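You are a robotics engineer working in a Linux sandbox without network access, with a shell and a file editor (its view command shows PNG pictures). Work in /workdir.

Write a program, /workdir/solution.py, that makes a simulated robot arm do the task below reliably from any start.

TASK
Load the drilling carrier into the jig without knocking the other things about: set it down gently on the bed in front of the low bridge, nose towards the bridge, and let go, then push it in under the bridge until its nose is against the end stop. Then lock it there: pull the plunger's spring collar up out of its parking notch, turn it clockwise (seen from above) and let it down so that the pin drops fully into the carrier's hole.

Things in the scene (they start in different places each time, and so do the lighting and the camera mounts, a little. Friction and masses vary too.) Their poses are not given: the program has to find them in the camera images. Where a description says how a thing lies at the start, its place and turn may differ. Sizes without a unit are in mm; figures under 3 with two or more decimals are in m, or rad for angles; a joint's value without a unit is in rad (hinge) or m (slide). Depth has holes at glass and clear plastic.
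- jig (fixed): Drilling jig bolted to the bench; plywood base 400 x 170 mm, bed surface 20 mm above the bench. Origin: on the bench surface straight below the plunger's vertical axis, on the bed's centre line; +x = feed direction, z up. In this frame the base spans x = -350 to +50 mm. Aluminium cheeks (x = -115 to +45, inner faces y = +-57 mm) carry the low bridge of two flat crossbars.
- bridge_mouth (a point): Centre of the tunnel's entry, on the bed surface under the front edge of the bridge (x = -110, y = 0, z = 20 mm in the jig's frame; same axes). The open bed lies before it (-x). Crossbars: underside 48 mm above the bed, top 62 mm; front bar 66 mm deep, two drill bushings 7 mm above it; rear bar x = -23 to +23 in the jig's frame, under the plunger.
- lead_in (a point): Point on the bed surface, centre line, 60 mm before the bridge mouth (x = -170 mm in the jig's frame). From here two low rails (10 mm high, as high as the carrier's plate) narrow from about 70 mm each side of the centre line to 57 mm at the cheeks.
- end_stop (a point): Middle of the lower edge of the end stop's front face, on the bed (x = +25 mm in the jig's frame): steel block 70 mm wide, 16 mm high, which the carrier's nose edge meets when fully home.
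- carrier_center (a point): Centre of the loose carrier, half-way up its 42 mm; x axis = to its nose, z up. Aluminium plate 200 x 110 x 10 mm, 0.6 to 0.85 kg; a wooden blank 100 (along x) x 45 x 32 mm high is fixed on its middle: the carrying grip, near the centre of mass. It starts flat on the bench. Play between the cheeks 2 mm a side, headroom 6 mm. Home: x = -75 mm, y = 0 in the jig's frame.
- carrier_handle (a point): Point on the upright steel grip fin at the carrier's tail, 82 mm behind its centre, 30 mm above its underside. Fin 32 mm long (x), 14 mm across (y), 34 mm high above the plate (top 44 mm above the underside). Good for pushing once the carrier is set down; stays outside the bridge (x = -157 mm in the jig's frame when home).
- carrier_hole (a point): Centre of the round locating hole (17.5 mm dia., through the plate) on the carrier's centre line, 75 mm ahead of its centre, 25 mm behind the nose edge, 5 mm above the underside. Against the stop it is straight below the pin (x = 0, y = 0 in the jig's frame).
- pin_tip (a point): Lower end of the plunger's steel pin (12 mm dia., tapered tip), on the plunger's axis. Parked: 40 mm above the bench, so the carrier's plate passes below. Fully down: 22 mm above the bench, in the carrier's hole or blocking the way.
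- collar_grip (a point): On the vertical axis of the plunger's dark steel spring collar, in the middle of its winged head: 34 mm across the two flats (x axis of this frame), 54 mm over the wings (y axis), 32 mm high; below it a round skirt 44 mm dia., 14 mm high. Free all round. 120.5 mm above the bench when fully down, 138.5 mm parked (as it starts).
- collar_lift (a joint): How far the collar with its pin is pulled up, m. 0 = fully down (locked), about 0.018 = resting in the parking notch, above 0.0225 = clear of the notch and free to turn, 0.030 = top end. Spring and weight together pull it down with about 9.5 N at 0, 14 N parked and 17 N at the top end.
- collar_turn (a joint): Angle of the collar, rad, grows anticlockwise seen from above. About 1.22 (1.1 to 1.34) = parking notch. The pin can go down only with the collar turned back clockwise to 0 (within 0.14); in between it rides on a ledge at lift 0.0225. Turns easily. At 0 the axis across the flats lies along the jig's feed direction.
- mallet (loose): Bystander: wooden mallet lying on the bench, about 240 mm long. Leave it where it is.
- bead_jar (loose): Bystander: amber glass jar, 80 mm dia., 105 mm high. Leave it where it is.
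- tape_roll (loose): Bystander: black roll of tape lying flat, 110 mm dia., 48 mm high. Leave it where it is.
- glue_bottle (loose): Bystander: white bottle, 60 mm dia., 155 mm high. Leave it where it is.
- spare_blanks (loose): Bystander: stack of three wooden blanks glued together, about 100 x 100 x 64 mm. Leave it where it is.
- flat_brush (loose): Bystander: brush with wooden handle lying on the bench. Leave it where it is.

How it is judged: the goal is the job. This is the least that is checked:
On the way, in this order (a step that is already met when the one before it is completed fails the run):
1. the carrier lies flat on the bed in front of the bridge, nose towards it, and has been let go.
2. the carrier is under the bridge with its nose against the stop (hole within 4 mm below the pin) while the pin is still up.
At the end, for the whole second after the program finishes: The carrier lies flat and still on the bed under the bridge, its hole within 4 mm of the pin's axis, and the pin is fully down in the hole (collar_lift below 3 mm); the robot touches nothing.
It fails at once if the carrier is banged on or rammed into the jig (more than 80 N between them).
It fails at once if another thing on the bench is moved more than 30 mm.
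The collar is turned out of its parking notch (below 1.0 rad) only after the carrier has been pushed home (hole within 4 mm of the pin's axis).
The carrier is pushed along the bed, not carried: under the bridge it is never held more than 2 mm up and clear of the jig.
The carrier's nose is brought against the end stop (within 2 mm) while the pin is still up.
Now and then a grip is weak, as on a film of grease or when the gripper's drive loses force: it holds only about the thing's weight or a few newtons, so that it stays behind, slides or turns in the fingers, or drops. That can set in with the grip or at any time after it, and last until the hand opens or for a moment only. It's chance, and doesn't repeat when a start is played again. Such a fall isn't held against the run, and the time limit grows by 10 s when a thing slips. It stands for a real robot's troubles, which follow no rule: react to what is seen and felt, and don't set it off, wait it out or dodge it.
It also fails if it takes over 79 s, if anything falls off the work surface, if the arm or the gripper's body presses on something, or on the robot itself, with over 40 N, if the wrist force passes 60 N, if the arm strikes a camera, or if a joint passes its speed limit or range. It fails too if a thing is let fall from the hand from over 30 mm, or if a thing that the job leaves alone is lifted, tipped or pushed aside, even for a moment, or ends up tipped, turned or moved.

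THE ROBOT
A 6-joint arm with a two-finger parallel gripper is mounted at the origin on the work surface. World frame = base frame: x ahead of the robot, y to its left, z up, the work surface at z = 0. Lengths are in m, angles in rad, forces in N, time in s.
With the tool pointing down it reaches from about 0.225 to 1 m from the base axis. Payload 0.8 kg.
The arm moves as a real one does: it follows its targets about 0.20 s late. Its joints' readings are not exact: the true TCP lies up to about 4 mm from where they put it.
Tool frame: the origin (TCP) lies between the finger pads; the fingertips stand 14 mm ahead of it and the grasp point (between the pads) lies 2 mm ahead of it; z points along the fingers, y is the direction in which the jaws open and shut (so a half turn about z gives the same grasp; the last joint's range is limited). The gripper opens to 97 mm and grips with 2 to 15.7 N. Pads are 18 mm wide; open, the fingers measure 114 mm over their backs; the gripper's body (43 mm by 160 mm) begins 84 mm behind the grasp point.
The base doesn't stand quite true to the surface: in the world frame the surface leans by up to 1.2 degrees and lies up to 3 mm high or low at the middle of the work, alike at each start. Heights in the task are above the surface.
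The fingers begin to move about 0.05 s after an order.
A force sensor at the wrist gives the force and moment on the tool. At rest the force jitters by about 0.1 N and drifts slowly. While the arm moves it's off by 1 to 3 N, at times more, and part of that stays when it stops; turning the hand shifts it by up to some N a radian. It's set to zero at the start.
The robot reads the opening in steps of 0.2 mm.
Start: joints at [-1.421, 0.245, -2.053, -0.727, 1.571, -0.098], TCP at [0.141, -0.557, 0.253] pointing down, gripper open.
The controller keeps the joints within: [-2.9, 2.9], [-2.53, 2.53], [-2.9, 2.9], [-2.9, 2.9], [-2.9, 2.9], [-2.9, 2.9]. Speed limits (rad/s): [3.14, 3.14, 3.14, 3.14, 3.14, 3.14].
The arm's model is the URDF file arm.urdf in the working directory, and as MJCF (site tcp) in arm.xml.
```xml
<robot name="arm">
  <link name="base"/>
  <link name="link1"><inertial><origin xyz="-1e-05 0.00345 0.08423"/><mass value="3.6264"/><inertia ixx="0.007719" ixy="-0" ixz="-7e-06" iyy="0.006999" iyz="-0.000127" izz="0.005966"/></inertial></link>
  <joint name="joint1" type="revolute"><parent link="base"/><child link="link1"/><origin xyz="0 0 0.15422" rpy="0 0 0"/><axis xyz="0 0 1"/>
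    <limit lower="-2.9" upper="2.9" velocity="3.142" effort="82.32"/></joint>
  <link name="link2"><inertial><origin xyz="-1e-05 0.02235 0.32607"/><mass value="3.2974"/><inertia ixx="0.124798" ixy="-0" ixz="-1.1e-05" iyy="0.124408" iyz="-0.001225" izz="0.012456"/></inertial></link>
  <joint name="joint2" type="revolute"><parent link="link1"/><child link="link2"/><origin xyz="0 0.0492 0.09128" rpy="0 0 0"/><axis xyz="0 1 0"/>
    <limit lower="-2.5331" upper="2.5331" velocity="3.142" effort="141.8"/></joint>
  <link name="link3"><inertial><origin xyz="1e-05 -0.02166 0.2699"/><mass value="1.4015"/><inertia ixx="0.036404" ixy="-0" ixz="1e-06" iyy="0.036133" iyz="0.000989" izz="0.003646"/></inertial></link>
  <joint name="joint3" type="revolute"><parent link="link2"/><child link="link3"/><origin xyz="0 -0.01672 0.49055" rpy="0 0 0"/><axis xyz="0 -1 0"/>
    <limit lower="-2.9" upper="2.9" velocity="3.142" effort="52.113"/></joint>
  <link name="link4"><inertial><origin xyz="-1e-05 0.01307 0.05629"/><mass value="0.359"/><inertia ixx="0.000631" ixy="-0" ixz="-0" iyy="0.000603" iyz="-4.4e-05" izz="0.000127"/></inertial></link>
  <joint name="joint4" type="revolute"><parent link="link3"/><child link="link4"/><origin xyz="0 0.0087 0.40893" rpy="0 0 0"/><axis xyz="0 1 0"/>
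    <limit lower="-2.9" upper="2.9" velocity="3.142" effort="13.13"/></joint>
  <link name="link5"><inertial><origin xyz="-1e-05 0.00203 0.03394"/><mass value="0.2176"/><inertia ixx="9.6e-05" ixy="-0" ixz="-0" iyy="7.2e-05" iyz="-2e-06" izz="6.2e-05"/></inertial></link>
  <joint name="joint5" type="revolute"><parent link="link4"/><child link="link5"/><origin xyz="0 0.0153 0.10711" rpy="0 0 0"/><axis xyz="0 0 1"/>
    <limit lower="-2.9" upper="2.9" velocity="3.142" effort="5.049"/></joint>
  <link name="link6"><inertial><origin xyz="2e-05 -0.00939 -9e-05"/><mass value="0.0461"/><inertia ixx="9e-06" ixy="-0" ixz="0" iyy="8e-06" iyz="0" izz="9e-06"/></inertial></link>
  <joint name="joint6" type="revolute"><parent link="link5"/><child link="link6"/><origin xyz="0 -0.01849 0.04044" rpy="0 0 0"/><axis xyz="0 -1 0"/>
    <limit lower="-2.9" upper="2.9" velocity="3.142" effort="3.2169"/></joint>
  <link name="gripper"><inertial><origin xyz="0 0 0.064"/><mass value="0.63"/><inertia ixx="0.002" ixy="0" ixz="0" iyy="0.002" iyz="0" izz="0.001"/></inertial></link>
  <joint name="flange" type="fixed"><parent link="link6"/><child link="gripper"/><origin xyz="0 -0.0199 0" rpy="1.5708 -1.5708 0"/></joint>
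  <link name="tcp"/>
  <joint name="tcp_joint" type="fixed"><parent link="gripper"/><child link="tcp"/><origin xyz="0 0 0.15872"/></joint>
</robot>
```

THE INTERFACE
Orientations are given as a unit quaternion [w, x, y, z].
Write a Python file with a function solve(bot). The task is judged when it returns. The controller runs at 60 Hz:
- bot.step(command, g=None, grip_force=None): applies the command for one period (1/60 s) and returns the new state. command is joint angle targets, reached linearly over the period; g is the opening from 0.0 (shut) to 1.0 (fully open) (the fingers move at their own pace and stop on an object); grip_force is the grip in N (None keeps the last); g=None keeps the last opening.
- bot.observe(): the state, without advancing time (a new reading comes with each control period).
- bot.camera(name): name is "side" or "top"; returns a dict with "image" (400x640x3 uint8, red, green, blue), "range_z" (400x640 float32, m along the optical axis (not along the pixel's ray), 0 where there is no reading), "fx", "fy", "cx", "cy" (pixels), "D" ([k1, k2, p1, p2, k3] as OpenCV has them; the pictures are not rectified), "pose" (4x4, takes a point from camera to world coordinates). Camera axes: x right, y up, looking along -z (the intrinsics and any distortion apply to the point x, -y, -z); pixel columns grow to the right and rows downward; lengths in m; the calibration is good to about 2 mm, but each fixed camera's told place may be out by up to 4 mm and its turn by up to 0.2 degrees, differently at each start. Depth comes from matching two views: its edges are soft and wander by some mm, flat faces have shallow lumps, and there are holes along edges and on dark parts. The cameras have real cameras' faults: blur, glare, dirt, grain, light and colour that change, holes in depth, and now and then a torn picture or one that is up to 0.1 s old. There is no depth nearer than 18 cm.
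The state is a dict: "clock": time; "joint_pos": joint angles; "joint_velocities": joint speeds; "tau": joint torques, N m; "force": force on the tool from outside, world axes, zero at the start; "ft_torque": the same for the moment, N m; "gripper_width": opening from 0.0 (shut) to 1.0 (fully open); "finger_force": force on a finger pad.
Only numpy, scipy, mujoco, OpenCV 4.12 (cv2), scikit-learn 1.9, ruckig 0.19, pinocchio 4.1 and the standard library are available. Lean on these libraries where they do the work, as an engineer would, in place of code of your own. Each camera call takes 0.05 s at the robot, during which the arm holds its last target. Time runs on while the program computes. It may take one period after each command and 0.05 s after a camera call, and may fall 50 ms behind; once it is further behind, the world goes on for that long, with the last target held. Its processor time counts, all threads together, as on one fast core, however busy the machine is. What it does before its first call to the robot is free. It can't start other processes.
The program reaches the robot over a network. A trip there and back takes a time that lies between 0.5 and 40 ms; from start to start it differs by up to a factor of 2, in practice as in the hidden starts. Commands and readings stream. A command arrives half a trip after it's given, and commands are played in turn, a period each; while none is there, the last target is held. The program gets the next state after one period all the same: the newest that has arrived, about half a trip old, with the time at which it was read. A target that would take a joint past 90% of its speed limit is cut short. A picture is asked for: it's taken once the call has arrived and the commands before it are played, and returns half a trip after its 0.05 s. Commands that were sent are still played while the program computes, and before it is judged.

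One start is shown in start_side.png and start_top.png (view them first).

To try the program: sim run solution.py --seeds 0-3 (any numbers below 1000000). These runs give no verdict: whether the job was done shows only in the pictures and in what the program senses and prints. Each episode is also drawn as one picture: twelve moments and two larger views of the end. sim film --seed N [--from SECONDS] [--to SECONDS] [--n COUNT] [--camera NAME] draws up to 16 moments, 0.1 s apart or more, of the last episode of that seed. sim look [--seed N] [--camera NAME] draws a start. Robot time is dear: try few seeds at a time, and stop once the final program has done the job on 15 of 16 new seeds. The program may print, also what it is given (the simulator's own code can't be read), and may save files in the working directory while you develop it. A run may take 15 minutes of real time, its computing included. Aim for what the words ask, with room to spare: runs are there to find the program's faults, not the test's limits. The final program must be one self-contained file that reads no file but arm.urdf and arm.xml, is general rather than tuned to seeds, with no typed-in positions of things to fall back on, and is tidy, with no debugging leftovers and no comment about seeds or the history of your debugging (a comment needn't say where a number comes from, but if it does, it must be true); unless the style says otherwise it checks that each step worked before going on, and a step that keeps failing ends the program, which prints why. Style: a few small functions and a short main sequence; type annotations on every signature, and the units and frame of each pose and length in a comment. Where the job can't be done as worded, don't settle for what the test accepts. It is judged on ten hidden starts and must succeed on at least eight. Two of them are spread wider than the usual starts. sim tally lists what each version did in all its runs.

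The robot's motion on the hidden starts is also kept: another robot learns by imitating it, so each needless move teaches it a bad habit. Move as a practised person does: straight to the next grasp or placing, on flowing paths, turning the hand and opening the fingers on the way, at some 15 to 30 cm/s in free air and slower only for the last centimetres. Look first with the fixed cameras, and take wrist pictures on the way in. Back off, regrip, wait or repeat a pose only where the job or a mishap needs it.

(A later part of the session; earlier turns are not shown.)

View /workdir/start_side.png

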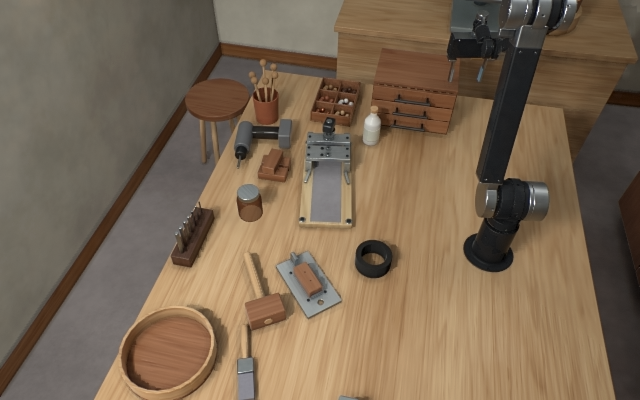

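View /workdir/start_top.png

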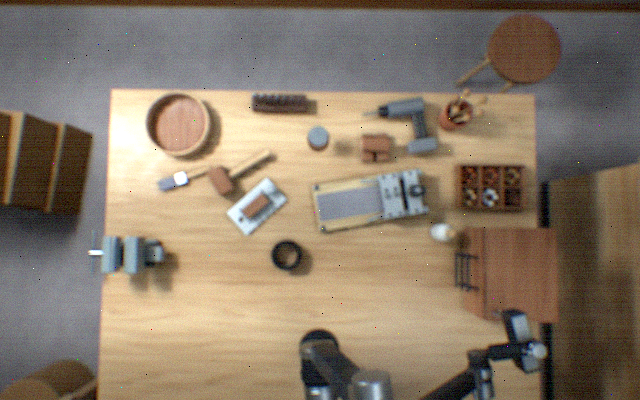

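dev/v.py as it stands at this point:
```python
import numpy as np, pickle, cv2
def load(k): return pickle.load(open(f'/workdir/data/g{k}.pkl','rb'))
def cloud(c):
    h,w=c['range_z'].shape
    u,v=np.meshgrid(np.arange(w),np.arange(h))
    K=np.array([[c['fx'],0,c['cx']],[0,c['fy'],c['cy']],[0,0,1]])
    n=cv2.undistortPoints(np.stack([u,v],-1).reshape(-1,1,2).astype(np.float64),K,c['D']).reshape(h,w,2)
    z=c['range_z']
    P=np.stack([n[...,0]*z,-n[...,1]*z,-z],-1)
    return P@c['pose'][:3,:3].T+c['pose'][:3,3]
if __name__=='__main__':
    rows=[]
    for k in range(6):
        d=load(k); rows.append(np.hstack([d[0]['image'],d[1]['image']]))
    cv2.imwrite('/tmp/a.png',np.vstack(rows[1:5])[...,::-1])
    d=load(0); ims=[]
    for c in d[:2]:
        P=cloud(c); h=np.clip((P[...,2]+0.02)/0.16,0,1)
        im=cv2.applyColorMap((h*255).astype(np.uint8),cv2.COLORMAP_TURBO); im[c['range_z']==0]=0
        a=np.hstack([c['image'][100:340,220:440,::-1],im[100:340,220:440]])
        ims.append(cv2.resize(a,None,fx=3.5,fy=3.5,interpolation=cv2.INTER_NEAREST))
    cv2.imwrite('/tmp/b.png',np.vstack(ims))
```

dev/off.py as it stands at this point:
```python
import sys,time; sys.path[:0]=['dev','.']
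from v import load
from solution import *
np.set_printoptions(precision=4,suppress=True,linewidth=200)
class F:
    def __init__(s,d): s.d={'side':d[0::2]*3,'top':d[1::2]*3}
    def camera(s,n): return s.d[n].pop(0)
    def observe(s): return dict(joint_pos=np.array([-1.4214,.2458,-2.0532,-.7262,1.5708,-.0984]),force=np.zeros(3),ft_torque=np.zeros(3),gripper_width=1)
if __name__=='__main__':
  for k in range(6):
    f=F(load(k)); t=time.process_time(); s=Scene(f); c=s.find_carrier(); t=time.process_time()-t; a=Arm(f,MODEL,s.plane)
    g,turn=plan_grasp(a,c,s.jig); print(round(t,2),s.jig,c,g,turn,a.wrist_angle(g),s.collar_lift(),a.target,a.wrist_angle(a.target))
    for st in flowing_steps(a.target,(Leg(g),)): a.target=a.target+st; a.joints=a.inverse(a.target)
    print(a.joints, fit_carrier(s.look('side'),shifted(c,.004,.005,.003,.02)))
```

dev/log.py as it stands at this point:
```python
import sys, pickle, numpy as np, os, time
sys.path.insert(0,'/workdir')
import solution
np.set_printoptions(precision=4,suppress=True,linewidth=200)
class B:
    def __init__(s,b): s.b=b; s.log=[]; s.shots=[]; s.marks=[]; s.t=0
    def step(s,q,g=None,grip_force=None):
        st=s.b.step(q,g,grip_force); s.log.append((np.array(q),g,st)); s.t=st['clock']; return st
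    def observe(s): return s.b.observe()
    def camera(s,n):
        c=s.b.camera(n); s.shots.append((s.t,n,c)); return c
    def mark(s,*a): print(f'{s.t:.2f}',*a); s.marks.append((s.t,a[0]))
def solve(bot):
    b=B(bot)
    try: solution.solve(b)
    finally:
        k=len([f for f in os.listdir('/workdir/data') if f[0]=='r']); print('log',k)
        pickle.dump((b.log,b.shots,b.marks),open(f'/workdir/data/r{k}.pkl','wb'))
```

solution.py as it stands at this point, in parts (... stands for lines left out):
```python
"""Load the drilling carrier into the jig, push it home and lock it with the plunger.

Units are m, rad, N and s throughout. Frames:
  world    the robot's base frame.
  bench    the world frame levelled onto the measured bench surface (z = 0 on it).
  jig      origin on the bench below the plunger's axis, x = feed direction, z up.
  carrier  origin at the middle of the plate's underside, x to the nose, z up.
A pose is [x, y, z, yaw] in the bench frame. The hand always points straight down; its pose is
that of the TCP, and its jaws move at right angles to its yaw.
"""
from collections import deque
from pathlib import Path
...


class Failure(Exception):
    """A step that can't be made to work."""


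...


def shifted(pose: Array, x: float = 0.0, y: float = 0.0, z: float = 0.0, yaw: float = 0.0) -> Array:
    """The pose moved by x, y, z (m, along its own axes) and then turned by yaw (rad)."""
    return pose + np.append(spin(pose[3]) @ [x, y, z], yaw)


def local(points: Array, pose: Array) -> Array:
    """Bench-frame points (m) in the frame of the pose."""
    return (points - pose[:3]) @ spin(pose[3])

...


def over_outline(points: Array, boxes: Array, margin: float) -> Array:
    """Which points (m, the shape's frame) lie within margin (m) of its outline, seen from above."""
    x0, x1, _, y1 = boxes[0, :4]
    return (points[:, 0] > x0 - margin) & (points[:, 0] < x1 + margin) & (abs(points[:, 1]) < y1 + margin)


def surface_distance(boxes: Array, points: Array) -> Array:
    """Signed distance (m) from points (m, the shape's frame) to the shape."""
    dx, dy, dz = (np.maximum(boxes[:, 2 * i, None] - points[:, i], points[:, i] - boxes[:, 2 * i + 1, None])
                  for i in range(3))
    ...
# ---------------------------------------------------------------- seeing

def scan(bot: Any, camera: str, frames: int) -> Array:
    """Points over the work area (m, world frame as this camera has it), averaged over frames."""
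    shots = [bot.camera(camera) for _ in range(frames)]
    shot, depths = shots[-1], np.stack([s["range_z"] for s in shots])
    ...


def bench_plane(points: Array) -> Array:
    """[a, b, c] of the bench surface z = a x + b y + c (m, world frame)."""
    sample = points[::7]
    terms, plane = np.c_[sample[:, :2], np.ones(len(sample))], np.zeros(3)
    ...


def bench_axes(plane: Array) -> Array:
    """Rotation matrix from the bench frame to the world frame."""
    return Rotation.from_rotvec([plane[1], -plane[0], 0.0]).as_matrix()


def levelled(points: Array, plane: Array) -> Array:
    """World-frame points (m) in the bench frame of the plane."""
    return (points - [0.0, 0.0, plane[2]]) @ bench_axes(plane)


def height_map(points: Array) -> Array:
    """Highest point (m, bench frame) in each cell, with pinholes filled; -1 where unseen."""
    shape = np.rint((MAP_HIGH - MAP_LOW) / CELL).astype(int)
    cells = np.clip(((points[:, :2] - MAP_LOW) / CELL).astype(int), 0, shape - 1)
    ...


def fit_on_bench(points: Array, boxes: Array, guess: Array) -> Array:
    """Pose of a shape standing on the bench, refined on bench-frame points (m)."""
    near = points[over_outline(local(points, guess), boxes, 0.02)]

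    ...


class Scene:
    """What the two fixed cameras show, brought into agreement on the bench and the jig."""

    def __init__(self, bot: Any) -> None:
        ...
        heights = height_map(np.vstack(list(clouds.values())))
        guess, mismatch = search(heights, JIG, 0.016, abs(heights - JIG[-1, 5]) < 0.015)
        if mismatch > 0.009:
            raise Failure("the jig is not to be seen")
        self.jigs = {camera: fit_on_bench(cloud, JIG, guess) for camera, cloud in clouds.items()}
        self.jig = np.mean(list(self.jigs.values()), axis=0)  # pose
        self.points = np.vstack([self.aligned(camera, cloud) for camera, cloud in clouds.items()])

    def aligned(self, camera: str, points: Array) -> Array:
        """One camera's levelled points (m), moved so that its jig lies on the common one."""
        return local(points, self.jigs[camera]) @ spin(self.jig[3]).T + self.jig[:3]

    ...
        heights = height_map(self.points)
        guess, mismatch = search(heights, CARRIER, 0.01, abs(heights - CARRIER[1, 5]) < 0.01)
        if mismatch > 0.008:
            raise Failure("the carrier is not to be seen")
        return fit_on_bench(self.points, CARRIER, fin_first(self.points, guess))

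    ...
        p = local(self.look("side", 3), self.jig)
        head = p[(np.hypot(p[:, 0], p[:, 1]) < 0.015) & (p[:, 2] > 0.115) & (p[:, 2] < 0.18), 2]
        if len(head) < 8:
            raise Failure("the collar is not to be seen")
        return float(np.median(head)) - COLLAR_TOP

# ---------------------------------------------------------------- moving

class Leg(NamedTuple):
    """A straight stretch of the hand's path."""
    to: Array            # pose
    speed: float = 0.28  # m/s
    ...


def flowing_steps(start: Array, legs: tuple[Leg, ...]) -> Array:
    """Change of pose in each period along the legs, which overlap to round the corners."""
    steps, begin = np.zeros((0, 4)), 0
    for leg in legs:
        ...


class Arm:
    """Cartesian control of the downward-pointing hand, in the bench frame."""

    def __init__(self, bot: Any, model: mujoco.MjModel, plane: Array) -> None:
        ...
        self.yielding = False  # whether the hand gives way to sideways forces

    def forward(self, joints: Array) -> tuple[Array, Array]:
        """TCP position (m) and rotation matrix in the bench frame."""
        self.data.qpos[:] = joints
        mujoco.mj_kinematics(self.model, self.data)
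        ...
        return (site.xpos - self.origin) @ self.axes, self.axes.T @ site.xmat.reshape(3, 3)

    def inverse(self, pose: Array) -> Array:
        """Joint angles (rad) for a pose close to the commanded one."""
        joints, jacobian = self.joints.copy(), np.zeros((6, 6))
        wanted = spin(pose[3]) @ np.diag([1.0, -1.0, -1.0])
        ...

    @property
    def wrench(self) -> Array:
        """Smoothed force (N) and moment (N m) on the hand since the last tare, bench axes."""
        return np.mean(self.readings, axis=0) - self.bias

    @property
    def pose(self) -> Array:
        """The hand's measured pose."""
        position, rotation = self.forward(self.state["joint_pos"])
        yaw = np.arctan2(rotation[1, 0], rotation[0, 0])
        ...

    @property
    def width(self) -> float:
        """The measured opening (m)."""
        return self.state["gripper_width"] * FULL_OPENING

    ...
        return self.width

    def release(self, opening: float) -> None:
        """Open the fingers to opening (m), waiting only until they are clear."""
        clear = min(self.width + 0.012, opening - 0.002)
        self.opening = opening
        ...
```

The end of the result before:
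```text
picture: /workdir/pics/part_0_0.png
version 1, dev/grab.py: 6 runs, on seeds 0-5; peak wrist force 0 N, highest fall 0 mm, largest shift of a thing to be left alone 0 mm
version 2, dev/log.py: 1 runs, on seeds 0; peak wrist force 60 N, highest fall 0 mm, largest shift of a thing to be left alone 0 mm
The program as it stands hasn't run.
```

View /workdir/pics/part_0_0.png

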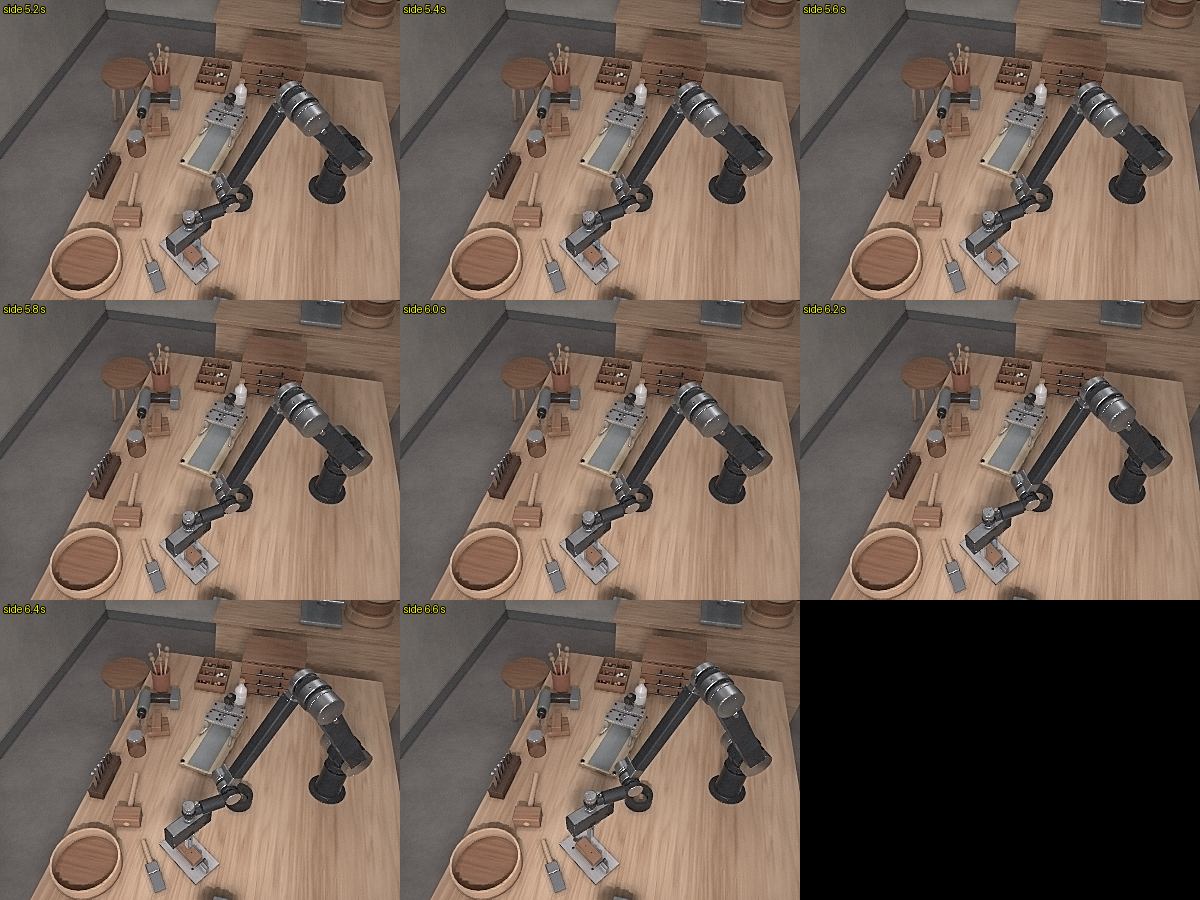

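```bash
cd /workdir; cat > solution.py <<'E'
"""Load the drilling carrier into the jig, push it home and lock it with the plunger.

Units are m, rad, N and s throughout. Frames:
  world    the robot's base frame.
  bench    the world frame levelled onto the measured bench surface (z = 0 on it).
  jig      origin on the bench below the plunger's axis, x = feed direction, z up.
  carrier  origin at the middle of the plate's underside, x to the nose, z up.
A pose is [x, y, z, yaw] in the bench frame. The hand always points straight down; its pose is
that of the TCP, and its jaws move at right angles to its yaw.
"""
from collections import deque
from typing import Any, Callable, NamedTuple

import cv2
import mujoco
import numpy as np
from ruckig import InputParameter, Ruckig, Trajectory
from scipy.optimize import least_squares
from scipy.spatial.transform import Rotation

Array = np.ndarray
Check = Callable[[], bool]

DT = 1 / 60  # s, control period
TRIES = 4

# Shapes as boxes [x0, x1, y0, y1, z0, z1], m, in the thing's own frame. The first is the outline.
# Boxes that stand on something reach well below it, so that only their top and sides attract points.
JIG = np.array([[-0.350, 0.050, -0.085, 0.085, -0.050, 0.020],    # base
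                [-0.115, 0.045, 0.057, 0.076, -0.050, 0.068],     # cheeks
                [-0.115, 0.045, -0.076, -0.057, -0.050, 0.068],
                [-0.110, -0.044, -0.076, 0.076, 0.068, 0.082],    # crossbars
                [-0.023, 0.023, -0.076, 0.076, 0.068, 0.082],
                [-0.023, 0.023, -0.020, 0.020, 0.068, 0.1545]])   # plunger, parked
CARRIER = np.array([[-0.100, 0.100, -0.055, 0.055, -0.050, 0.010],    # plate
                    [-0.050, 0.050, -0.0225, 0.0225, -0.050, 0.042],  # blank
                    [-0.098, -0.066, -0.007, 0.007, -0.050, 0.044]])  # fin

MAP_LOW, MAP_HIGH = np.array([0.1, -0.7]), np.array([1.0, 0.7])  # m, bench frame: the area searched
CELL = 0.004  # m, height map resolution

# The hand.
FULL_OPENING, HALF_PAD = 0.097, 0.009  # m
LIGHT_GRIP, FIRM_GRIP = 6.0, 15.7      # N
WRIST_RANGE = 2.8                      # rad, usable travel of the last joint each way
CREEP = 0.015                          # m/s, speed at which contact is made

# The carrier; m, carrier frame.
BLANK_WIDTH, BLANK_TOP, FIN_BACK = 0.045, 0.042, -0.098
GRASP_X, GRASP_Z = -0.006, 0.033  # TCP on the blank, a little towards the heavy fin
PUSH_Z = 0.036                    # TCP behind the fin

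# The jig; m, jig frame.
BED_Z = 0.020
SET_DOWN_X, HOME_X = -0.248, -0.075  # the carrier's centre
CLEARANCE = 0.025                    # under the carrier while it is carried
COLLAR_WIDTH = 0.034
COLLAR_GRASP_Z = 0.126  # TCP on the flats at zero lift, fingertips clear of the skirt
PARKED_LIFT, LEDGE_LIFT, FREE_LIFT = 0.018, 0.0225, 0.0265
PARKED_TURN = 1.22  # rad


class Failure(Exception):
    """A step that can't be made to work."""


# ---------------------------------------------------------------- geometry

def spin(yaw: float) -> Array:
    """Rotation matrix for a turn of yaw (rad) about z."""
    c, s = np.cos(yaw), np.sin(yaw)
    return np.array([[c, -s, 0.0], [s, c, 0.0], [0.0, 0.0, 1.0]])


def shifted(pose: Array, x: float = 0.0, y: float = 0.0, z: float = 0.0, yaw: float = 0.0) -> Array:
    """The pose moved by x, y, z (m, along its own axes) and then turned by yaw (rad)."""
    return pose + np.append(spin(pose[3]) @ [x, y, z], yaw)


def facing(pose: Array, yaw: float) -> Array:
    """The pose with another yaw (rad)."""
    return np.append(pose[:3], yaw)


def local(points: Array, pose: Array) -> Array:
    """Bench-frame points (m) in the frame of the pose."""
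    return (points - pose[:3]) @ spin(pose[3])


def wrap(angle: float) -> float:
    """The angle (rad) brought into +-pi."""
    return (angle + np.pi) % (2 * np.pi) - np.pi


def over_outline(points: Array, boxes: Array, margin: float) -> Array:
    """Which points (m, the shape's frame) lie within margin (m) of its outline, seen from above."""
    x0, x1, _, y1 = boxes[0, :4]
    return (points[:, 0] > x0 - margin) & (points[:, 0] < x1 + margin) & (abs(points[:, 1]) < y1 + margin)


def surface_distance(boxes: Array, points: Array) -> Array:
    """Signed distance (m) from points (m, the shape's frame) to the shape."""
    gaps = np.array([np.maximum(boxes[:, 2 * i, None] - points[:, i], points[:, i] - boxes[:, 2 * i + 1, None])
                     for i in range(3)])
    return (np.linalg.norm(np.maximum(gaps, 0), axis=0) + np.minimum(gaps.max(axis=0), 0)).min(axis=0)


# ---------------------------------------------------------------- seeing

def scan(bot: Any, camera: str, frames: int) -> Array:
    """Points over the work area (m, world frame as this camera has it), averaged over frames."""
    shots = [bot.camera(camera) for _ in range(frames)]
    shot, depths = shots[-1], np.stack([s["range_z"] for s in shots])
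    count = (depths > 0).sum(axis=0)
    depth = depths.sum(axis=0) / np.maximum(count, 1)
    v, u = np.nonzero((count > 0) & (depths.max(axis=0) - depth < 0.015))
    pixels = np.c_[(u - shot["cx"]) / shot["fx"], (v - shot["cy"]) / shot["fy"]]
    rays = cv2.undistortPoints(pixels[:, None], np.eye(3), np.asarray(shot["D"]))[:, 0]
    points = np.c_[rays[:, 0], -rays[:, 1], -np.ones(len(rays))] * depth[v, u, None]
    points = points @ shot["pose"][:3, :3].T + shot["pose"][:3, 3]
    return points[((points > [*MAP_LOW, -0.04]) & (points < [*MAP_HIGH, 0.2])).all(axis=1)]


def bench_plane(points: Array) -> Array:
    """[a, b, c] of the bench surface z = a x + b y + c (m, world frame)."""
    sample = points[::7]
    terms, plane = np.c_[sample[:, :2], np.ones(len(sample))], np.zeros(3)
    for band in (0.025, 0.012, 0.008, 0.006, 0.006):
        flat = abs(sample[:, 2] - terms @ plane) < band
        plane = np.linalg.lstsq(terms[flat], sample[flat, 2], rcond=None)[0]
    return plane


def bench_axes(plane: Array) -> Array:
    """Rotation matrix from the bench frame to the world frame."""
    return Rotation.from_rotvec([plane[1], -plane[0], 0.0]).as_matrix()


def levelled(points: Array, plane: Array) -> Array:
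    """World-frame points (m) in the bench frame of the plane."""
    return (points - [0.0, 0.0, plane[2]]) @ bench_axes(plane)


def height_map(points: Array) -> Array:
    """Highest point (m, bench frame) in each cell, with pinholes filled; -1 where unseen."""
    shape = np.rint((MAP_HIGH - MAP_LOW) / CELL).astype(int)
    cells = np.clip(((points[:, :2] - MAP_LOW) / CELL).astype(int), 0, shape - 1)
    heights = np.full(shape, -1.0, np.float32)
    np.maximum.at(heights, tuple(cells.T), points[:, 2].astype(np.float32))
    seen = (heights > -1).astype(np.float32)
    share = cv2.blur(seen, (3, 3))
    filled = np.where(share > 0.2, cv2.blur(heights * seen, (3, 3)) / np.maximum(share, 0.1), -1)
    return np.where(seen > 0, heights, filled).astype(np.float32)


def search(heights: Array, boxes: Array, where: Array, on_bench: bool = True) -> tuple[Array, float]:
    """Coarse pose of a shape in a height map, and its mean height mismatch (m).

    where marks the cells that may hold the shape's origin. Unless on_bench, it may be raised and tilted.
    """
    x0, x1, _, y1 = boxes[0, :4]
    pitch, rim = (x1 - x0) / 22, 0.014 if on_bench else -0.004
    rows = int((y1 + rim) / pitch)
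    xy = np.stack(np.meshgrid(np.arange(x0 - rim, x1 + rim, pitch), np.arange(-rows, rows + 1) * pitch),
                  axis=-1).reshape(-1, 2)
    inside = ((xy[:, None] >= boxes[:, [0, 2]]) & (xy[:, None] <= boxes[:, [1, 3]])).all(axis=2)
    expected = (inside * boxes[:, 5]).max(axis=1)
    slopes = np.c_[xy, np.ones(len(xy))]
    border = int(np.linalg.norm(xy, axis=1).max() / CELL) + 2
    padded = np.pad(heights, border, constant_values=-1)
    strides = [padded.shape[1], 1]
    cells = np.argwhere(cv2.erode(where.astype(np.uint8), np.ones((3, 3), np.uint8))[::2, ::2]) * 2
    best, lowest = np.zeros(4), np.inf
    for yaw in np.radians(np.arange(0, 360, 5)):
        offsets = np.rint(xy @ spin(yaw)[:2, :2].T / CELL).astype(int) @ strides
        found = padded.ravel()[((cells + border) @ strides)[:, None] + offsets]
        excess, base = found - expected, np.zeros((len(cells), 3))
        if not on_bench:
            seen = (found > -1)[..., None] * slopes
            base = np.linalg.solve(seen.transpose(0, 2, 1) @ seen + 1e-6 * np.eye(3),
                                   seen.transpose(0, 2, 1) @ excess[..., None])[..., 0]
        mismatch = np.where(found > -1, np.minimum(abs(excess - base @ slopes.T), 0.02), 0.008).mean(axis=1)
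        if mismatch.min(initial=np.inf) < lowest:
            i = mismatch.argmin()
            best, lowest = np.array([*(MAP_LOW + (cells[i] + 0.5) * CELL), base[i, 2], yaw]), mismatch[i]
    return best, lowest


def fit_on_bench(points: Array, boxes: Array, guess: Array) -> Array:
    """Pose of a shape standing on the bench, refined on bench-frame points (m)."""
    near = points[over_outline(local(points, guess), boxes, 0.02)]

    def misfit(p: Array) -> Array:
        return np.minimum(surface_distance(boxes, local(near, np.insert(p, 2, 0.0))), near[:, 2])

    fit = least_squares(misfit, guess[[0, 1, 3]], loss="cauchy", f_scale=0.004, x_scale=[1, 1, 10],
                        ftol=1e-4, max_nfev=12)
    return np.insert(fit.x, 2, 0.0)


class Sighting(NamedTuple):
    """The carrier as seen."""
    pose: Array
    tilt: float  # rad, from level


def fit_carrier(points: Array, guess: Array) -> Sighting | None:
    """The carrier, raised or tilted as it may be, near a guessed pose; None if the points don't fit it."""
    near = local(points, guess)
    near = near[over_outline(near, CARRIER, 0.0) & (near[:, 2] > -0.03) & (near[:, 2] < 0.07)]
    if len(near) < 300:
        return None

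    def misfit(p: Array) -> Array:
        return surface_distance(CARRIER, (near - p[:3]) @ Rotation.from_rotvec(p[3:]).as_matrix())

    fit = least_squares(misfit, np.zeros(6), loss="cauchy", f_scale=0.004, x_scale=[1, 1, 1, 15, 10, 10],
                        ftol=1e-3, max_nfev=20)
    if np.mean(abs(fit.fun) < 0.007) < 0.7:
        return None
    return Sighting(shifted(guess, *fit.x[:3], fit.x[5]), np.hypot(*fit.x[3:5]))


def nose_first(points: Array, carrier: Array) -> Array:
    """The carrier's pose, turned round if the fin stands on the end that was taken for the nose."""
    p = local(points, carrier)
    rise = []  # m, of the centre line over the plate beside it, at the nose and at the tail
    for x in (0.082, -0.082):
        end = p[(abs(p[:, 0] - x) < 0.016) & (abs(p[:, 1]) < 0.045)]
        middle = abs(end[:, 1]) < 0.012
        rise.append(np.percentile(end[middle, 2], 80) - np.median(end[:, 2]) if middle.any() else 0.015)
    return shifted(carrier, yaw=np.pi) if rise[0] > rise[1] else carrier


def plunger_top(points: Array, jig: Array) -> float:
    """Height (m, bench frame) of the top of the collar."""
    p = local(points, jig)
    head = p[(np.hypot(p[:, 0], p[:, 1]) < 0.015) & (p[:, 2] > 0.115) & (p[:, 2] < 0.175), 2]
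    if len(head) < 8:
        raise Failure("the collar is not to be seen")
    return float(np.median(head))


class Scene:
    """What the two fixed cameras show, brought into agreement on the bench and the jig."""

    def __init__(self, bot: Any) -> None:
        self.bot = bot
        clouds = {camera: scan(bot, camera, 3) for camera in ("side", "top")}
        self.planes = {camera: bench_plane(cloud) for camera, cloud in clouds.items()}
        self.plane = np.mean(list(self.planes.values()), axis=0)
        clouds = {camera: levelled(cloud, self.planes[camera]) for camera, cloud in clouds.items()}
        heights = height_map(np.vstack(list(clouds.values())))
        guess, mismatch = search(heights, JIG, abs(heights - JIG[-1, 5]) < 0.015)
        if mismatch > 0.009:
            raise Failure("the jig is not to be seen")
        self.jigs = {camera: fit_on_bench(cloud, JIG, guess) for camera, cloud in clouds.items()}
        self.jig = np.mean(list(self.jigs.values()), axis=0)  # pose
        self.parked_top = plunger_top(clouds["side"], self.jigs["side"])  # m, bench frame
        self.points = np.vstack([self.aligned(camera, cloud) for camera, cloud in clouds.items()])
        heights = height_map(self.points)
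        guess, mismatch = search(heights, CARRIER, abs(heights - BLANK_TOP) < 0.01)
        if mismatch > 0.008:
            raise Failure("the carrier is not to be seen")
        self.carrier = fit_on_bench(self.points, CARRIER, nose_first(self.points, guess))  # pose at the start
        heights = cv2.medianBlur(heights, 3)
        cells = np.argwhere(heights > BED_Z)
        things = np.c_[MAP_LOW + (cells + 0.5) * CELL, heights[tuple(cells.T)]]
        self.obstacles = things[~over_outline(local(things, self.carrier), CARRIER, 0.005)]  # m, bench frame

    def aligned(self, camera: str, points: Array) -> Array:
        """One camera's levelled points (m), moved so that its jig lies on the common one."""
        return local(points, self.jigs[camera]) @ spin(self.jig[3]).T + self.jig[:3]

    def look(self, frames: int) -> Array:
        """Fresh points (m, bench frame) from the side camera, which sees under the hand."""
        return self.aligned("side", levelled(scan(self.bot, "side", frames), self.planes["side"]))

    def carrier_near(self, guess: Array) -> Sighting | None:
        """The carrier close to a guessed pose, with a second look if the first shows nothing."""
        return fit_carrier(self.look(1), guess) or fit_carrier(self.look(2), guess)

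    def stray_carrier(self, place: Array) -> Array:
        """Pose of the carrier after it was lost or left at place (m, bench frame)."""
        for _ in range(TRIES):
            points = self.look(3)
            points = points[(np.hypot(*(points[:, :2] - place[:2]).T) < 0.26) & (points[:, 2] < 0.125)]
            heights = height_map(points)
            nearby = np.hypot(*(MAP_LOW + np.indices(heights.shape).T * CELL - place[:2]).T) < 0.13
            guess, mismatch = search(heights, CARRIER, nearby & (heights > BLANK_TOP - 0.01), on_bench=False)
            seen = fit_carrier(points, nose_first(points, guess)) if mismatch < 0.007 else None
            if seen:
                return seen.pose
        raise Failure("the carrier is lost, or lies so that it can't be gripped")

    def highest_under(self, start: Array, end: Array) -> float:
        """Height (m, bench frame) of the tallest thing that the carrier passes over between two poses."""
        swept = np.any([over_outline(local(self.obstacles, pose), CARRIER, 0.015)
                        for pose in np.linspace(start, end, 20)], axis=0)
        return self.obstacles[swept, 2].max(initial=BED_Z)

    def collar_lift(self) -> float:
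        """How far the collar now stands above its lowest place (m)."""
        return PARKED_LIFT + plunger_top(self.look(3), self.jig) - self.parked_top


# ---------------------------------------------------------------- moving

class Leg(NamedTuple):
    """A straight stretch of the hand's path."""
    to: Array            # pose
    speed: float = 0.28  # m/s
    blend: float = 0.0   # m before its end at which the next leg sets in


def progress(length: float, speed: float) -> Array:
    """Jerk-limited share (0 to 1) of a length (m) covered after each period, at up to speed (m/s)."""
    request, path = InputParameter(1), Trajectory(1)
    request.target_position = [length]
    request.max_velocity, request.max_acceleration, request.max_jerk = [speed], [0.8], [6.0]
    Ruckig(1).calculate(request, path)
    return np.array([path.at_time(t)[0][0] for t in np.arange(DT, path.duration + DT, DT)]) / length


def flowing_steps(start: Array, legs: tuple[Leg, ...]) -> Array:
    """Change of pose in each period along the legs, which overlap to round the corners."""
    steps, begin = np.zeros((0, 4)), 0
    for leg in legs:
        change = leg.to - start
        length = max(np.linalg.norm(change[:3]), 0.17 * abs(change[3]), 1e-5)  # m; a turn counts as an arc
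        share = progress(length, leg.speed)
        steps = np.pad(steps, ((0, max(0, begin + len(share) - len(steps))), (0, 0)))
        steps[begin:begin + len(share)] += np.outer(np.diff(share, prepend=0.0), change)
        begin += int(np.sum((1 - share) * length >= leg.blend))
        start = leg.to
    return steps


def never() -> bool:
    return False


class Arm:
    """Cartesian control of the downward-pointing hand, in the bench frame."""

    def __init__(self, bot: Any, model: mujoco.MjModel, plane: Array) -> None:
        self.bot, self.model, self.data = bot, model, mujoco.MjData(model)
        self.axes, self.origin = bench_axes(plane), np.array([0.0, 0.0, plane[2]])
        self.state = bot.observe()
        self.joints = np.array(self.state["joint_pos"])  # rad, as commanded
        position, rotation = self.forward(self.joints)
        self.target = np.append(position, np.arctan2(rotation[1, 0], rotation[0, 0]))  # pose, as commanded
        self.wrist_zero = self.joints[5] - np.arctan2(position[1], position[0]) + self.target[3]  # rad
        self.opening, self.squeeze = FULL_OPENING, FIRM_GRIP  # m and N, as commanded
        self.readings, self.bias = deque([np.zeros(6)], maxlen=4), np.zeros(6)
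        self.yielding = False             # whether the hand gives way to sideways forces
        self.height: float | None = None  # m, bench frame: if set, the measured TCP is steered to it

    def forward(self, joints: Array) -> tuple[Array, Array]:
        """TCP position (m) and rotation matrix in the bench frame."""
        self.data.qpos[:] = joints
        mujoco.mj_kinematics(self.model, self.data)
        site = self.data.site("tcp")
        return (site.xpos - self.origin) @ self.axes, self.axes.T @ site.xmat.reshape(3, 3)

    def inverse(self, pose: Array) -> Array:
        """Joint angles (rad) for a pose close to the commanded one."""
        joints, jacobian = self.joints.copy(), np.zeros((6, 6))
        wanted = spin(pose[3]) @ np.diag([1.0, -1.0, -1.0])
        for _ in range(2):
            position, rotation = self.forward(joints)
            turn = Rotation.from_matrix(wanted @ rotation.T).as_rotvec()
            mujoco.mj_comPos(self.model, self.data)
            mujoco.mj_jacSite(self.model, self.data, jacobian[:3], jacobian[3:], self.model.site("tcp").id)
            joints += np.linalg.solve(jacobian, np.r_[self.axes @ (pose[:3] - position), self.axes @ turn])
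        return np.clip(joints, self.joints - 2.5 * DT, self.joints + 2.5 * DT)

    def wrist_allows(self, *poses: Array) -> bool:
        """Whether the last joint stays in its range at these poses."""
        return all(abs(self.wrist_zero + np.arctan2(p[1], p[0]) - p[3]) < WRIST_RANGE for p in poses)

    @property
    def wrench(self) -> Array:
        """Smoothed force (N) and moment (N m) on the hand since the last tare, bench axes."""
        return np.mean(self.readings, axis=0) - self.bias

    @property
    def pose(self) -> Array:
        """The hand's measured pose."""
        position, rotation = self.forward(self.state["joint_pos"])
        yaw = np.arctan2(rotation[1, 0], rotation[0, 0])
        return np.append(position, self.target[3] + wrap(yaw - self.target[3]))

    @property
    def width(self) -> float:
        """The measured opening (m)."""
        return self.state["gripper_width"] * FULL_OPENING

    def tare(self) -> None:
        self.bias = np.mean(self.readings, axis=0)

    def tick(self, step: Array | float = 0.0) -> None:
        """Advance the commanded pose by step and run one control period."""
        self.target = self.target + step
        if self.yielding:
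            side = self.wrench[:2]
            self.target[:2] += 0.0012 * DT * (side - np.clip(side, -1.5, 1.5))
        if self.height is not None:
            self.target[2] += DT * np.clip(2.2 * (self.height - self.pose[2]), -0.025, 0.025)
        self.joints = self.inverse(self.target)
        self.state = self.bot.step(self.joints, self.opening / FULL_OPENING, self.squeeze)
        self.readings.append(np.r_[self.state["force"] @ self.axes, self.state["ft_torque"] @ self.axes])

    def wait(self, seconds: float, until: Check = never) -> bool:
        """Add no motion for some seconds; True as soon as until() is."""
        for _ in range(round(seconds / DT)):
            if until():
                return True
            self.tick()
        return False

    def move(self, *legs: Leg, until: Check = never) -> bool:
        """Send the hand along the legs; break off and return True as soon as until() is."""
        for step in flowing_steps(self.target, legs):
            self.tick(step)
            if until():
                return True
        return False

    def arrive(self, within: float) -> None:
        """Let the lagging hand come within some distance (m) of its commanded place."""
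        self.wait(0.6, until=lambda: np.linalg.norm((self.pose - self.target)[:3]) < within)

    def touch(self, *legs: Leg, until: Check) -> bool:
        """Move until contact, then take back the lead that the command has over the lagging hand."""
        trail = deque([self.target], maxlen=10)

        def touching() -> bool:
            trail.append(self.target)
            return until()

        if not self.move(*legs, until=touching):
            return self.wait(0.3, until)
        for step in [(trail[0] - self.target) / 5] * 5:
            self.tick(step)
        return True

    def grip(self, width: float) -> bool:
        """Close on a thing lightly, then firmly; whether the fingers stopped near its width (m)."""
        self.opening, self.squeeze = 0.0, LIGHT_GRIP
        self.wait(1.2, until=lambda: self.width < width + 0.003)
        for self.squeeze in np.linspace(LIGHT_GRIP, FIRM_GRIP, 10):
            self.tick()
        return -0.003 < self.width - width < 0.007

    def release(self, opening: float) -> None:
        """Open the fingers to opening (m), waiting only until they are clear."""
        clear = min(self.width + 0.012, opening - 0.002)
        self.opening = opening
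        if not self.wait(1.5, until=lambda: self.width > clear):
            raise Failure("the fingers don't open")


# ---------------------------------------------------------------- loading the carrier

def collar_yaw(arm: Arm, jig: Array, near: float) -> float:
    """The hand's yaw (rad) on the flats at zero turn, such that gripping them parked is closest to near."""
    yaws = [yaw for yaw in jig[3] + np.pi / 2 + np.pi * np.arange(-6, 7)
            if arm.wrist_allows(facing(jig, yaw), facing(jig, yaw + PARKED_TURN))]
    return min(yaws, key=lambda yaw: abs(yaw + PARKED_TURN - near))


def plan_grasp(arm: Arm, carrier: Array, jig: Array) -> tuple[Array, float]:
    """The hand's pose on the blank and the turn (rad) into line with the jig, for least wrist travel."""
    options = []
    for half_turns in range(-6, 7):
        grasp = shifted(carrier, x=GRASP_X, z=GRASP_Z, yaw=half_turns * np.pi)
        for turn in wrap(jig[3] - carrier[3]) + np.array([-2 * np.pi, 0.0, 2 * np.pi]):
            yaw = grasp[3] + turn
            if arm.wrist_allows(grasp, facing(shifted(jig, x=SET_DOWN_X), yaw)):
                to_collar = collar_yaw(arm, jig, yaw) + PARKED_TURN - yaw
                options.append((0.5 * abs(grasp[3] - arm.target[3]) + 2 * abs(turn) + abs(to_collar), grasp, turn))
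    return min(options, key=lambda option: option[0])[1:]


def pick(arm: Arm, grasp: Array) -> bool:
    """Come down on the blank from above and grip it at the grasp pose."""
    arm.opening = 0.078
    arm.move(Leg(shifted(grasp, z=0.11), blend=0.07), Leg(grasp, 0.18))
    arm.arrive(0.003)
    arm.tare()
    return arm.grip(BLANK_WIDTH)


def holds_blank(arm: Arm) -> bool:
    return arm.width > BLANK_WIDTH - 0.006


def lower(arm: Arm, free: float, most: float) -> bool:
    """Lower the carrier, briskly for free m and at most most m, until it stands; whether it does."""
    start = arm.target
    return arm.touch(Leg(shifted(start, z=-max(free, 0.0)), 0.08, 0.004), Leg(shifted(start, z=-most), CREEP),
                     until=lambda: arm.wrench[2] > 2.0 or not holds_blank(arm))


def carry(arm: Arm, scene: Scene, carrier: Array, turn: float) -> Sighting | None:
    """Take the gripped carrier from its pose to just above the bed; how it then hangs, or None."""
    goal = facing(shifted(scene.jig, x=SET_DOWN_X, z=BED_Z + CLEARANCE), carrier[3] + turn)
    hover = facing(shifted(goal, x=GRASP_X, z=GRASP_Z), arm.target[3] + turn)
    height = max(scene.highest_under(carrier, goal), carrier[2]) + CLEARANCE  # m, of the underside
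    if arm.move(Leg(shifted(arm.target, z=height - carrier[2]), 0.15, 0.015),
                Leg(shifted(hover, z=height - goal[2]), 0.25, 0.02), Leg(hover, 0.15),
                until=lambda: not holds_blank(arm) or np.hypot(*arm.wrench[:2]) > 15):
        return None
    arm.arrive(0.007)
    return scene.carrier_near(goal) if holds_blank(arm) else None


def set_down(arm: Arm, scene: Scene, held: Sighting) -> Array | None:
    """Line the held carrier up, stand it on the bed and let go; its pose as the hand has it, or None."""
    goal = shifted(scene.jig, x=SET_DOWN_X, z=BED_Z)
    drop = held.pose[2] - BED_Z
    over = arm.pose + np.append((goal - held.pose)[:2], [0.0, 0.0])
    over[3] = arm.target[3]
    arm.touch(Leg(shifted(over, z=min(0.0, 0.1 * held.tilt + 0.007 - drop)), 0.08, 0.004),
              Leg(shifted(over, z=-drop - 0.012), CREEP),
              until=lambda: arm.wrench[2] > 2.0 or not holds_blank(arm))
    hand, centred = arm.pose, holds_blank(arm)
    mark("touch", arm.wrench, local(hand[:3], goal))
    arm.release(0.066)
    seen = scene.carrier_near(goal)
    if seen is None:
        return None
    x, y, z = local(seen.pose[:3], goal)
    mark("placed", x, y, z, seen.tilt, wrap(seen.pose[3] - goal[3]))
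    if max(abs(x), abs(y)) > 0.012 or abs(z) > 0.005 or max(seen.tilt, abs(wrap(seen.pose[3] - goal[3]))) > 0.06:
        return None
    return shifted(scene.jig, y=local(hand[:3], goal)[1] - y if centred else 0.0)


def load(arm: Arm, scene: Scene) -> Array:
    """Stand the carrier on the bed. Returns the jig's pose, corrected sideways to where the hand finds it."""
    carrier = scene.carrier
    for _ in range(TRIES):
        grasp, turn = plan_grasp(arm, carrier, scene.jig)
        mark("plan", scene.jig, carrier, turn)
        held = carry(arm, scene, carrier, turn) if pick(arm, grasp) else None
        mark("held", held and local(held.pose[:3], scene.jig), held and held.tilt, arm.wrench, arm.pose - arm.target)
        if held:
            jig = set_down(arm, scene, held)
            if jig is not None:
                return jig
        elif holds_blank(arm):
            lower(arm, 0.0, arm.target[2] - GRASP_Z + 0.012)
        print("The carrier slipped or is out of place: looking for it again.")
        arm.release(0.078)
        place = arm.pose[:3]
        arm.move(Leg(shifted(arm.target, z=0.16 - arm.target[2])))
        arm.arrive(0.01)
        carrier = scene.stray_carrier(place)
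    raise Failure("the carrier could not be set down on the bed")


def push_home(arm: Arm, jig: Array) -> Array:
    """Push the fin with shut fingers until the stop is felt. Returns the jig's pose as touch has it."""
    yaw, ahead = arm.target[3], spin(jig[3])[:, 0]

    def behind(x: float) -> Array:
        """The hand's pose against the fin when the carrier's centre is at x (m, jig frame)."""
        return facing(shifted(jig, x=x + FIN_BACK - HALF_PAD, z=BED_Z + PUSH_Z), yaw)

    arm.move(Leg(behind(SET_DOWN_X - 0.018), 0.2))
    for _ in range(TRIES):
        arm.arrive(0.008)
        arm.opening = 0.0
        if not arm.wait(1.0, until=lambda: arm.width < 0.008):
            raise Failure("the fingers don't shut behind the fin")
        arm.tare()
        x = local(arm.target[:3], jig)[0] - FIN_BACK + HALF_PAD
        stopped = arm.touch(Leg(behind(x + 0.026), 0.05, 0.003), Leg(behind(HOME_X - 0.008), 0.12, 0.003),
                            Leg(behind(HOME_X + 0.025), CREEP), until=lambda: arm.wrench[:3] @ ahead < -13)
        beyond = (arm.pose - behind(HOME_X))[:3] @ ahead  # m
        mark("stop", stopped, beyond, arm.wrench, local(arm.pose[:3], jig))
        if stopped and abs(beyond) < 0.012:
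            return shifted(jig, x=beyond)
        print(f"The push ended {beyond * 1000:+.0f} mm from home: pushing again.")
        arm.move(Leg(behind(HOME_X + min(beyond, 0.0) - 0.035), 0.1))
    raise Failure("the carrier doesn't reach the end stop")


# ---------------------------------------------------------------- locking it

def reach_collar(arm: Arm, jig: Array, grasp: Array) -> None:
    """Leave the fin and bring the open fingers along the wings to the grasp pose on the collar."""
    off = facing(shifted(facing(arm.pose, jig[3]), x=-0.012, z=0.012), arm.target[3])
    before = facing(shifted(facing(grasp, jig[3] + PARKED_TURN - np.pi / 2), x=-0.085, z=0.02), grasp[3])
    arm.opening = 0.07
    arm.move(Leg(off, 0.1, 0.012), Leg(shifted(off, z=0.05), blend=0.025), Leg(before, blend=0.04), Leg(grasp, 0.16))


def strained(arm: Arm) -> bool:
    """Whether the collar resists more than its spring explains."""
    return np.linalg.norm(arm.wrench[:3]) > 35 or abs(arm.wrench[5]) > 0.4


def pull_up(arm: Arm, rise: float) -> bool:
    """Take the spring's load and raise the collar by rise (m), as measured; whether it came along."""
    arm.height = arm.pose[2] + rise + 0.003
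    if not arm.wait(1.2, until=lambda: arm.wrench[2] < -7):
        return False
    arm.height = goal = arm.pose[2] + rise
    mark("loaded", arm.pose[2], arm.wrench)
    arm.wait(2.0, until=lambda: arm.pose[2] > goal - 0.002 or arm.wrench[2] > -5 or strained(arm))
    mark("up", arm.pose[2], arm.wrench)
    return arm.pose[2] > goal - 0.002 and arm.wrench[2] < -7


def turn_to(arm: Arm, yaw: float) -> bool:
    """Turn the raised collar until the hand has this yaw (rad); whether it hung in the fingers all the way."""
    def upset() -> bool:
        return arm.wrench[2] > -6 or strained(arm)

    if not arm.move(Leg(facing(arm.target, yaw), 0.17), until=upset):
        arm.wait(0.6, until=lambda: upset() or abs(arm.pose[3] - yaw) < 0.04)
    mark("turned", arm.pose, arm.wrench, arm.width)
    return not upset()


def let_down(arm: Arm) -> None:
    """Lower the raised collar until the spring's load has left the hand."""
    arm.height = None
    arm.touch(Leg(shifted(arm.target, z=-FREE_LIFT), 0.04, 0.002), Leg(shifted(arm.target, z=-FREE_LIFT - 0.018), CREEP),
              until=lambda: arm.wrench[2] > -3)
    mark("down", arm.pose, arm.wrench)


def lock(arm: Arm, scene: Scene, jig: Array) -> None:
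    """Pull the collar out of its notch, turn it to zero, let it down and take the hand away."""
    down = facing(shifted(jig, z=COLLAR_GRASP_Z), collar_yaw(arm, jig, arm.target[3]))  # the hand when locked
    lift, turn = PARKED_LIFT, PARKED_TURN
    reach_collar(arm, jig, shifted(down, z=lift, yaw=turn))
    for _ in range(TRIES):
        arm.arrive(0.002)
        arm.tare()
        arm.yielding = True
        mark("at collar", arm.pose)
        if not arm.grip(COLLAR_WIDTH):
            down[2] += 0.005 if arm.width > COLLAR_WIDTH else -0.005  # on the skirt, or above the head
        elif pull_up(arm, FREE_LIFT - lift) and turn_to(arm, down[3]):
            let_down(arm)
        mark("axis", local(arm.pose[:3], jig))
        arm.yielding, arm.height = False, None
        arm.release(0.062)
        turn = arm.pose[3] - down[3]
        if turn > 0.9:
            lift, turn = PARKED_LIFT, PARKED_TURN
        elif turn > 0.25:
            lift = LEDGE_LIFT
        else:
            arm.move(Leg(facing(shifted(down, z=0.085), arm.target[3]), 0.2))
            arm.arrive(0.01)
            lift = scene.collar_lift()
            mark("lift", lift)
            if lift < 0.005:
                return
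        print("The pin is not down yet: gripping the collar again.")
        arm.move(Leg(shifted(down, z=lift, yaw=turn), 0.15))
    raise Failure("the pin doesn't go down into the hole")


def mark(*a): pass


def solve(bot: Any) -> None:
    model = mujoco.MjModel.from_xml_path("arm.xml")
    try:
        scene = Scene(bot)
        arm = Arm(bot, model, scene.plane)
        jig = load(arm, scene)
        jig = push_home(arm, jig)
        lock(arm, scene, jig)
        print("The carrier is home and locked.")
    except Failure as why:
        print(f"Stopped: {why}.")
E
sed -i 's/    b=B(bot)/    b=B(bot); solution.mark=b.mark/' dev/log.py
cat > dev/off.py <<'E'
import sys,time; sys.path[:0]=['dev','.']
from v import load as ld
from solution import *
np.set_printoptions(precision=4,suppress=True,linewidth=200)
class F:
    def __init__(s,d): s.d={'side':d[0::2]*9,'top':d[1::2]*9}
    def camera(s,n): return s.d[n].pop(0)
if __name__=='__main__':
  for k in range(6):
    f=F(ld(k)); t=time.process_time(); s=Scene(f); t=time.process_time()-t
    print(round(t,2),s.jig,s.carrier,s.collar_lift(),s.stray_carrier(s.carrier[:3]+[.03,.04,0]))
E
python dev/off.py && sim run dev/log.py --seeds 0-1
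```

```text
1.76 [ 0.4682 -0.3058  0.      4.5001] [0.484  0.4117 0.     5.6686] 0.01730727277729885 [ 0.482   0.4121 -0.001   5.6502]
1.63 [ 0.5895 -0.2215  0.      4.8981] [0.4761 0.3093 0.     0.8319] 0.017825191444083677 [0.4767 0.3094 0.0003 0.8413]
1.78 [ 0.5512 -0.3418  0.      4.5318] [0.521  0.3777 0.     3.0139] 0.018387473942708787 [ 0.5214  0.3758 -0.0005  3.048 ]
1.35 [ 0.5622 -0.3358  0.      4.9078] [0.4802 0.267  0.     0.9901] 0.019358570315789525 [ 0.4807  0.2662 -0.0012  0.9882]
1.32 [ 0.5537 -0.2637  0.      4.7964] [0.4175 0.3864 0.     0.463 ] 0.018221397557276114 [ 0.4169  0.3856 -0.0003  0.4502]
1.51 [ 0.572  -0.2285  0.      4.5897] [0.4311 0.39   0.     1.6731] 0.018236815102600612 [0.431  0.3905 0.0003 1.6679]
seed 0: ran (24.89 s, 0.19 s of it while the program computed)
  peaks (forces smoothed over 0.04 s; joint_speed as a share of its limit): {'wrist_N': 21.09, 'joint_speed': 0.32}
  printed:
    0.00 plan [ 0.4678 -0.3057  0.      4.4994] [0.4842 0.4116 0.     5.6684] -1.169027679295306
    8.88 held [-0.2448  0.0011  0.0498] 0.019301674578378458 [ 6.3133 -0.9254 -7.821  -0.1008 -0.2412 -0.0141] [-0.0018  0.0041  0.005   0.0092]
    10.18 touch [ 2.3292  0.3156 10.3169  0.2292  1.2305  0.0125] [-0.0128 -0.0022  0.0342]
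    10.38 placed -0.005540430994523498 0.0012343797806344666 0.0025498677006632157 0.03518198948813991 0.002140826518607142
    14.91 stop True -0.004004643976679801 [ 4.6671 14.6414  0.0273  2.5659 -0.8619  0.0243] [-0.186   0.0004  0.0562]
    17.14 at collar [ 0.4668 -0.301   0.1453 -2.1351]
    18.16 loaded 0.14466616373331026 [ 6.3455 -5.7957 -8.0858 -1.284  -1.465  -0.0272]
    18.93 up 0.15117502994234144 [  2.8231  -1.3629 -16.9554  -0.5476  -0.8756  -0.0076]
    20.61 turned [ 0.466  -0.3017  0.1553 -3.3185] [ -2.1672   0.2721 -17.0616   1.0182   0.3579   0.0739] 0.03418908450704225
    22.14 down [ 0.4663 -0.302   0.1271 -3.3512] [-9.8628  7.1113  7.5324  2.7169  1.8302  0.0756]
    22.14 axis [0.0006 0.0012 0.1271]
    23.29 lift 0.0021429997985629723
    The carrier is home and locked.
    log 1
seed 1: ran (24.07 s, 0.17 s of it while the program computed)
  peaks (forces smoothed over 0.04 s; joint_speed as a share of its limit): {'wrist_N': 23.93, 'joint_speed': 0.33}
  printed:
    0.00 plan [ 0.5622 -0.3359  0.      4.9107] [0.4806 0.2668 0.     0.9903] -2.3628117115783454
    8.38 held [-0.2447  0.0001  0.0509] 0.02481361582343709 [ 1.1683 -6.7584 -7.3833 -0.0526 -0.0048 -0.1011] [0.0004 0.0026 0.0059 0.01  ]
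    9.72 touch [-2.9995 -4.9588 10.4752  0.1346  1.6331 -0.1632] [-0.0111  0.0019  0.0339]
    9.92 placed -0.0004789605069272711 -0.00026576537480391317 0.0009670866137467815 0.01542900301001038 -0.02203304612895618
    14.62 stop True 0.0004537342031628066 [-8.2976 14.9946 17.3248  2.468   1.4194 -0.0384] [-0.1815  0.      0.0558]
    16.78 at collar [ 0.5642 -0.3341  0.144  -1.7241]
    17.73 loaded 0.1443802826369789 [ 6.0727 -1.6648 -8.3701 -0.3525 -1.2056 -0.0008]
    18.50 up 0.15103959804761657 [  3.6462   0.5287 -16.0528   0.1078  -0.9304   0.0029]
    20.17 turned [ 0.5651 -0.3357  0.156  -2.9073] [ -4.9617   2.1978 -16.2473   0.3547   0.2914   0.0111] 0.034752640845070425
    21.33 down [ 0.5652 -0.336   0.1266 -2.9441] [-7.0346 -0.3904  6.2733 -0.0964  0.8158 -0.0121]
    21.33 axis [0.0002 0.0007 0.1266]
    22.47 lift 0.00037899012529596376
    The carrier is home and locked.
    log 2
seed 0 drawn, picture: /workdir/pics/film_9_0.png
seed 1 drawn, picture: /workdir/pics/film_9_1.png
2 run
```

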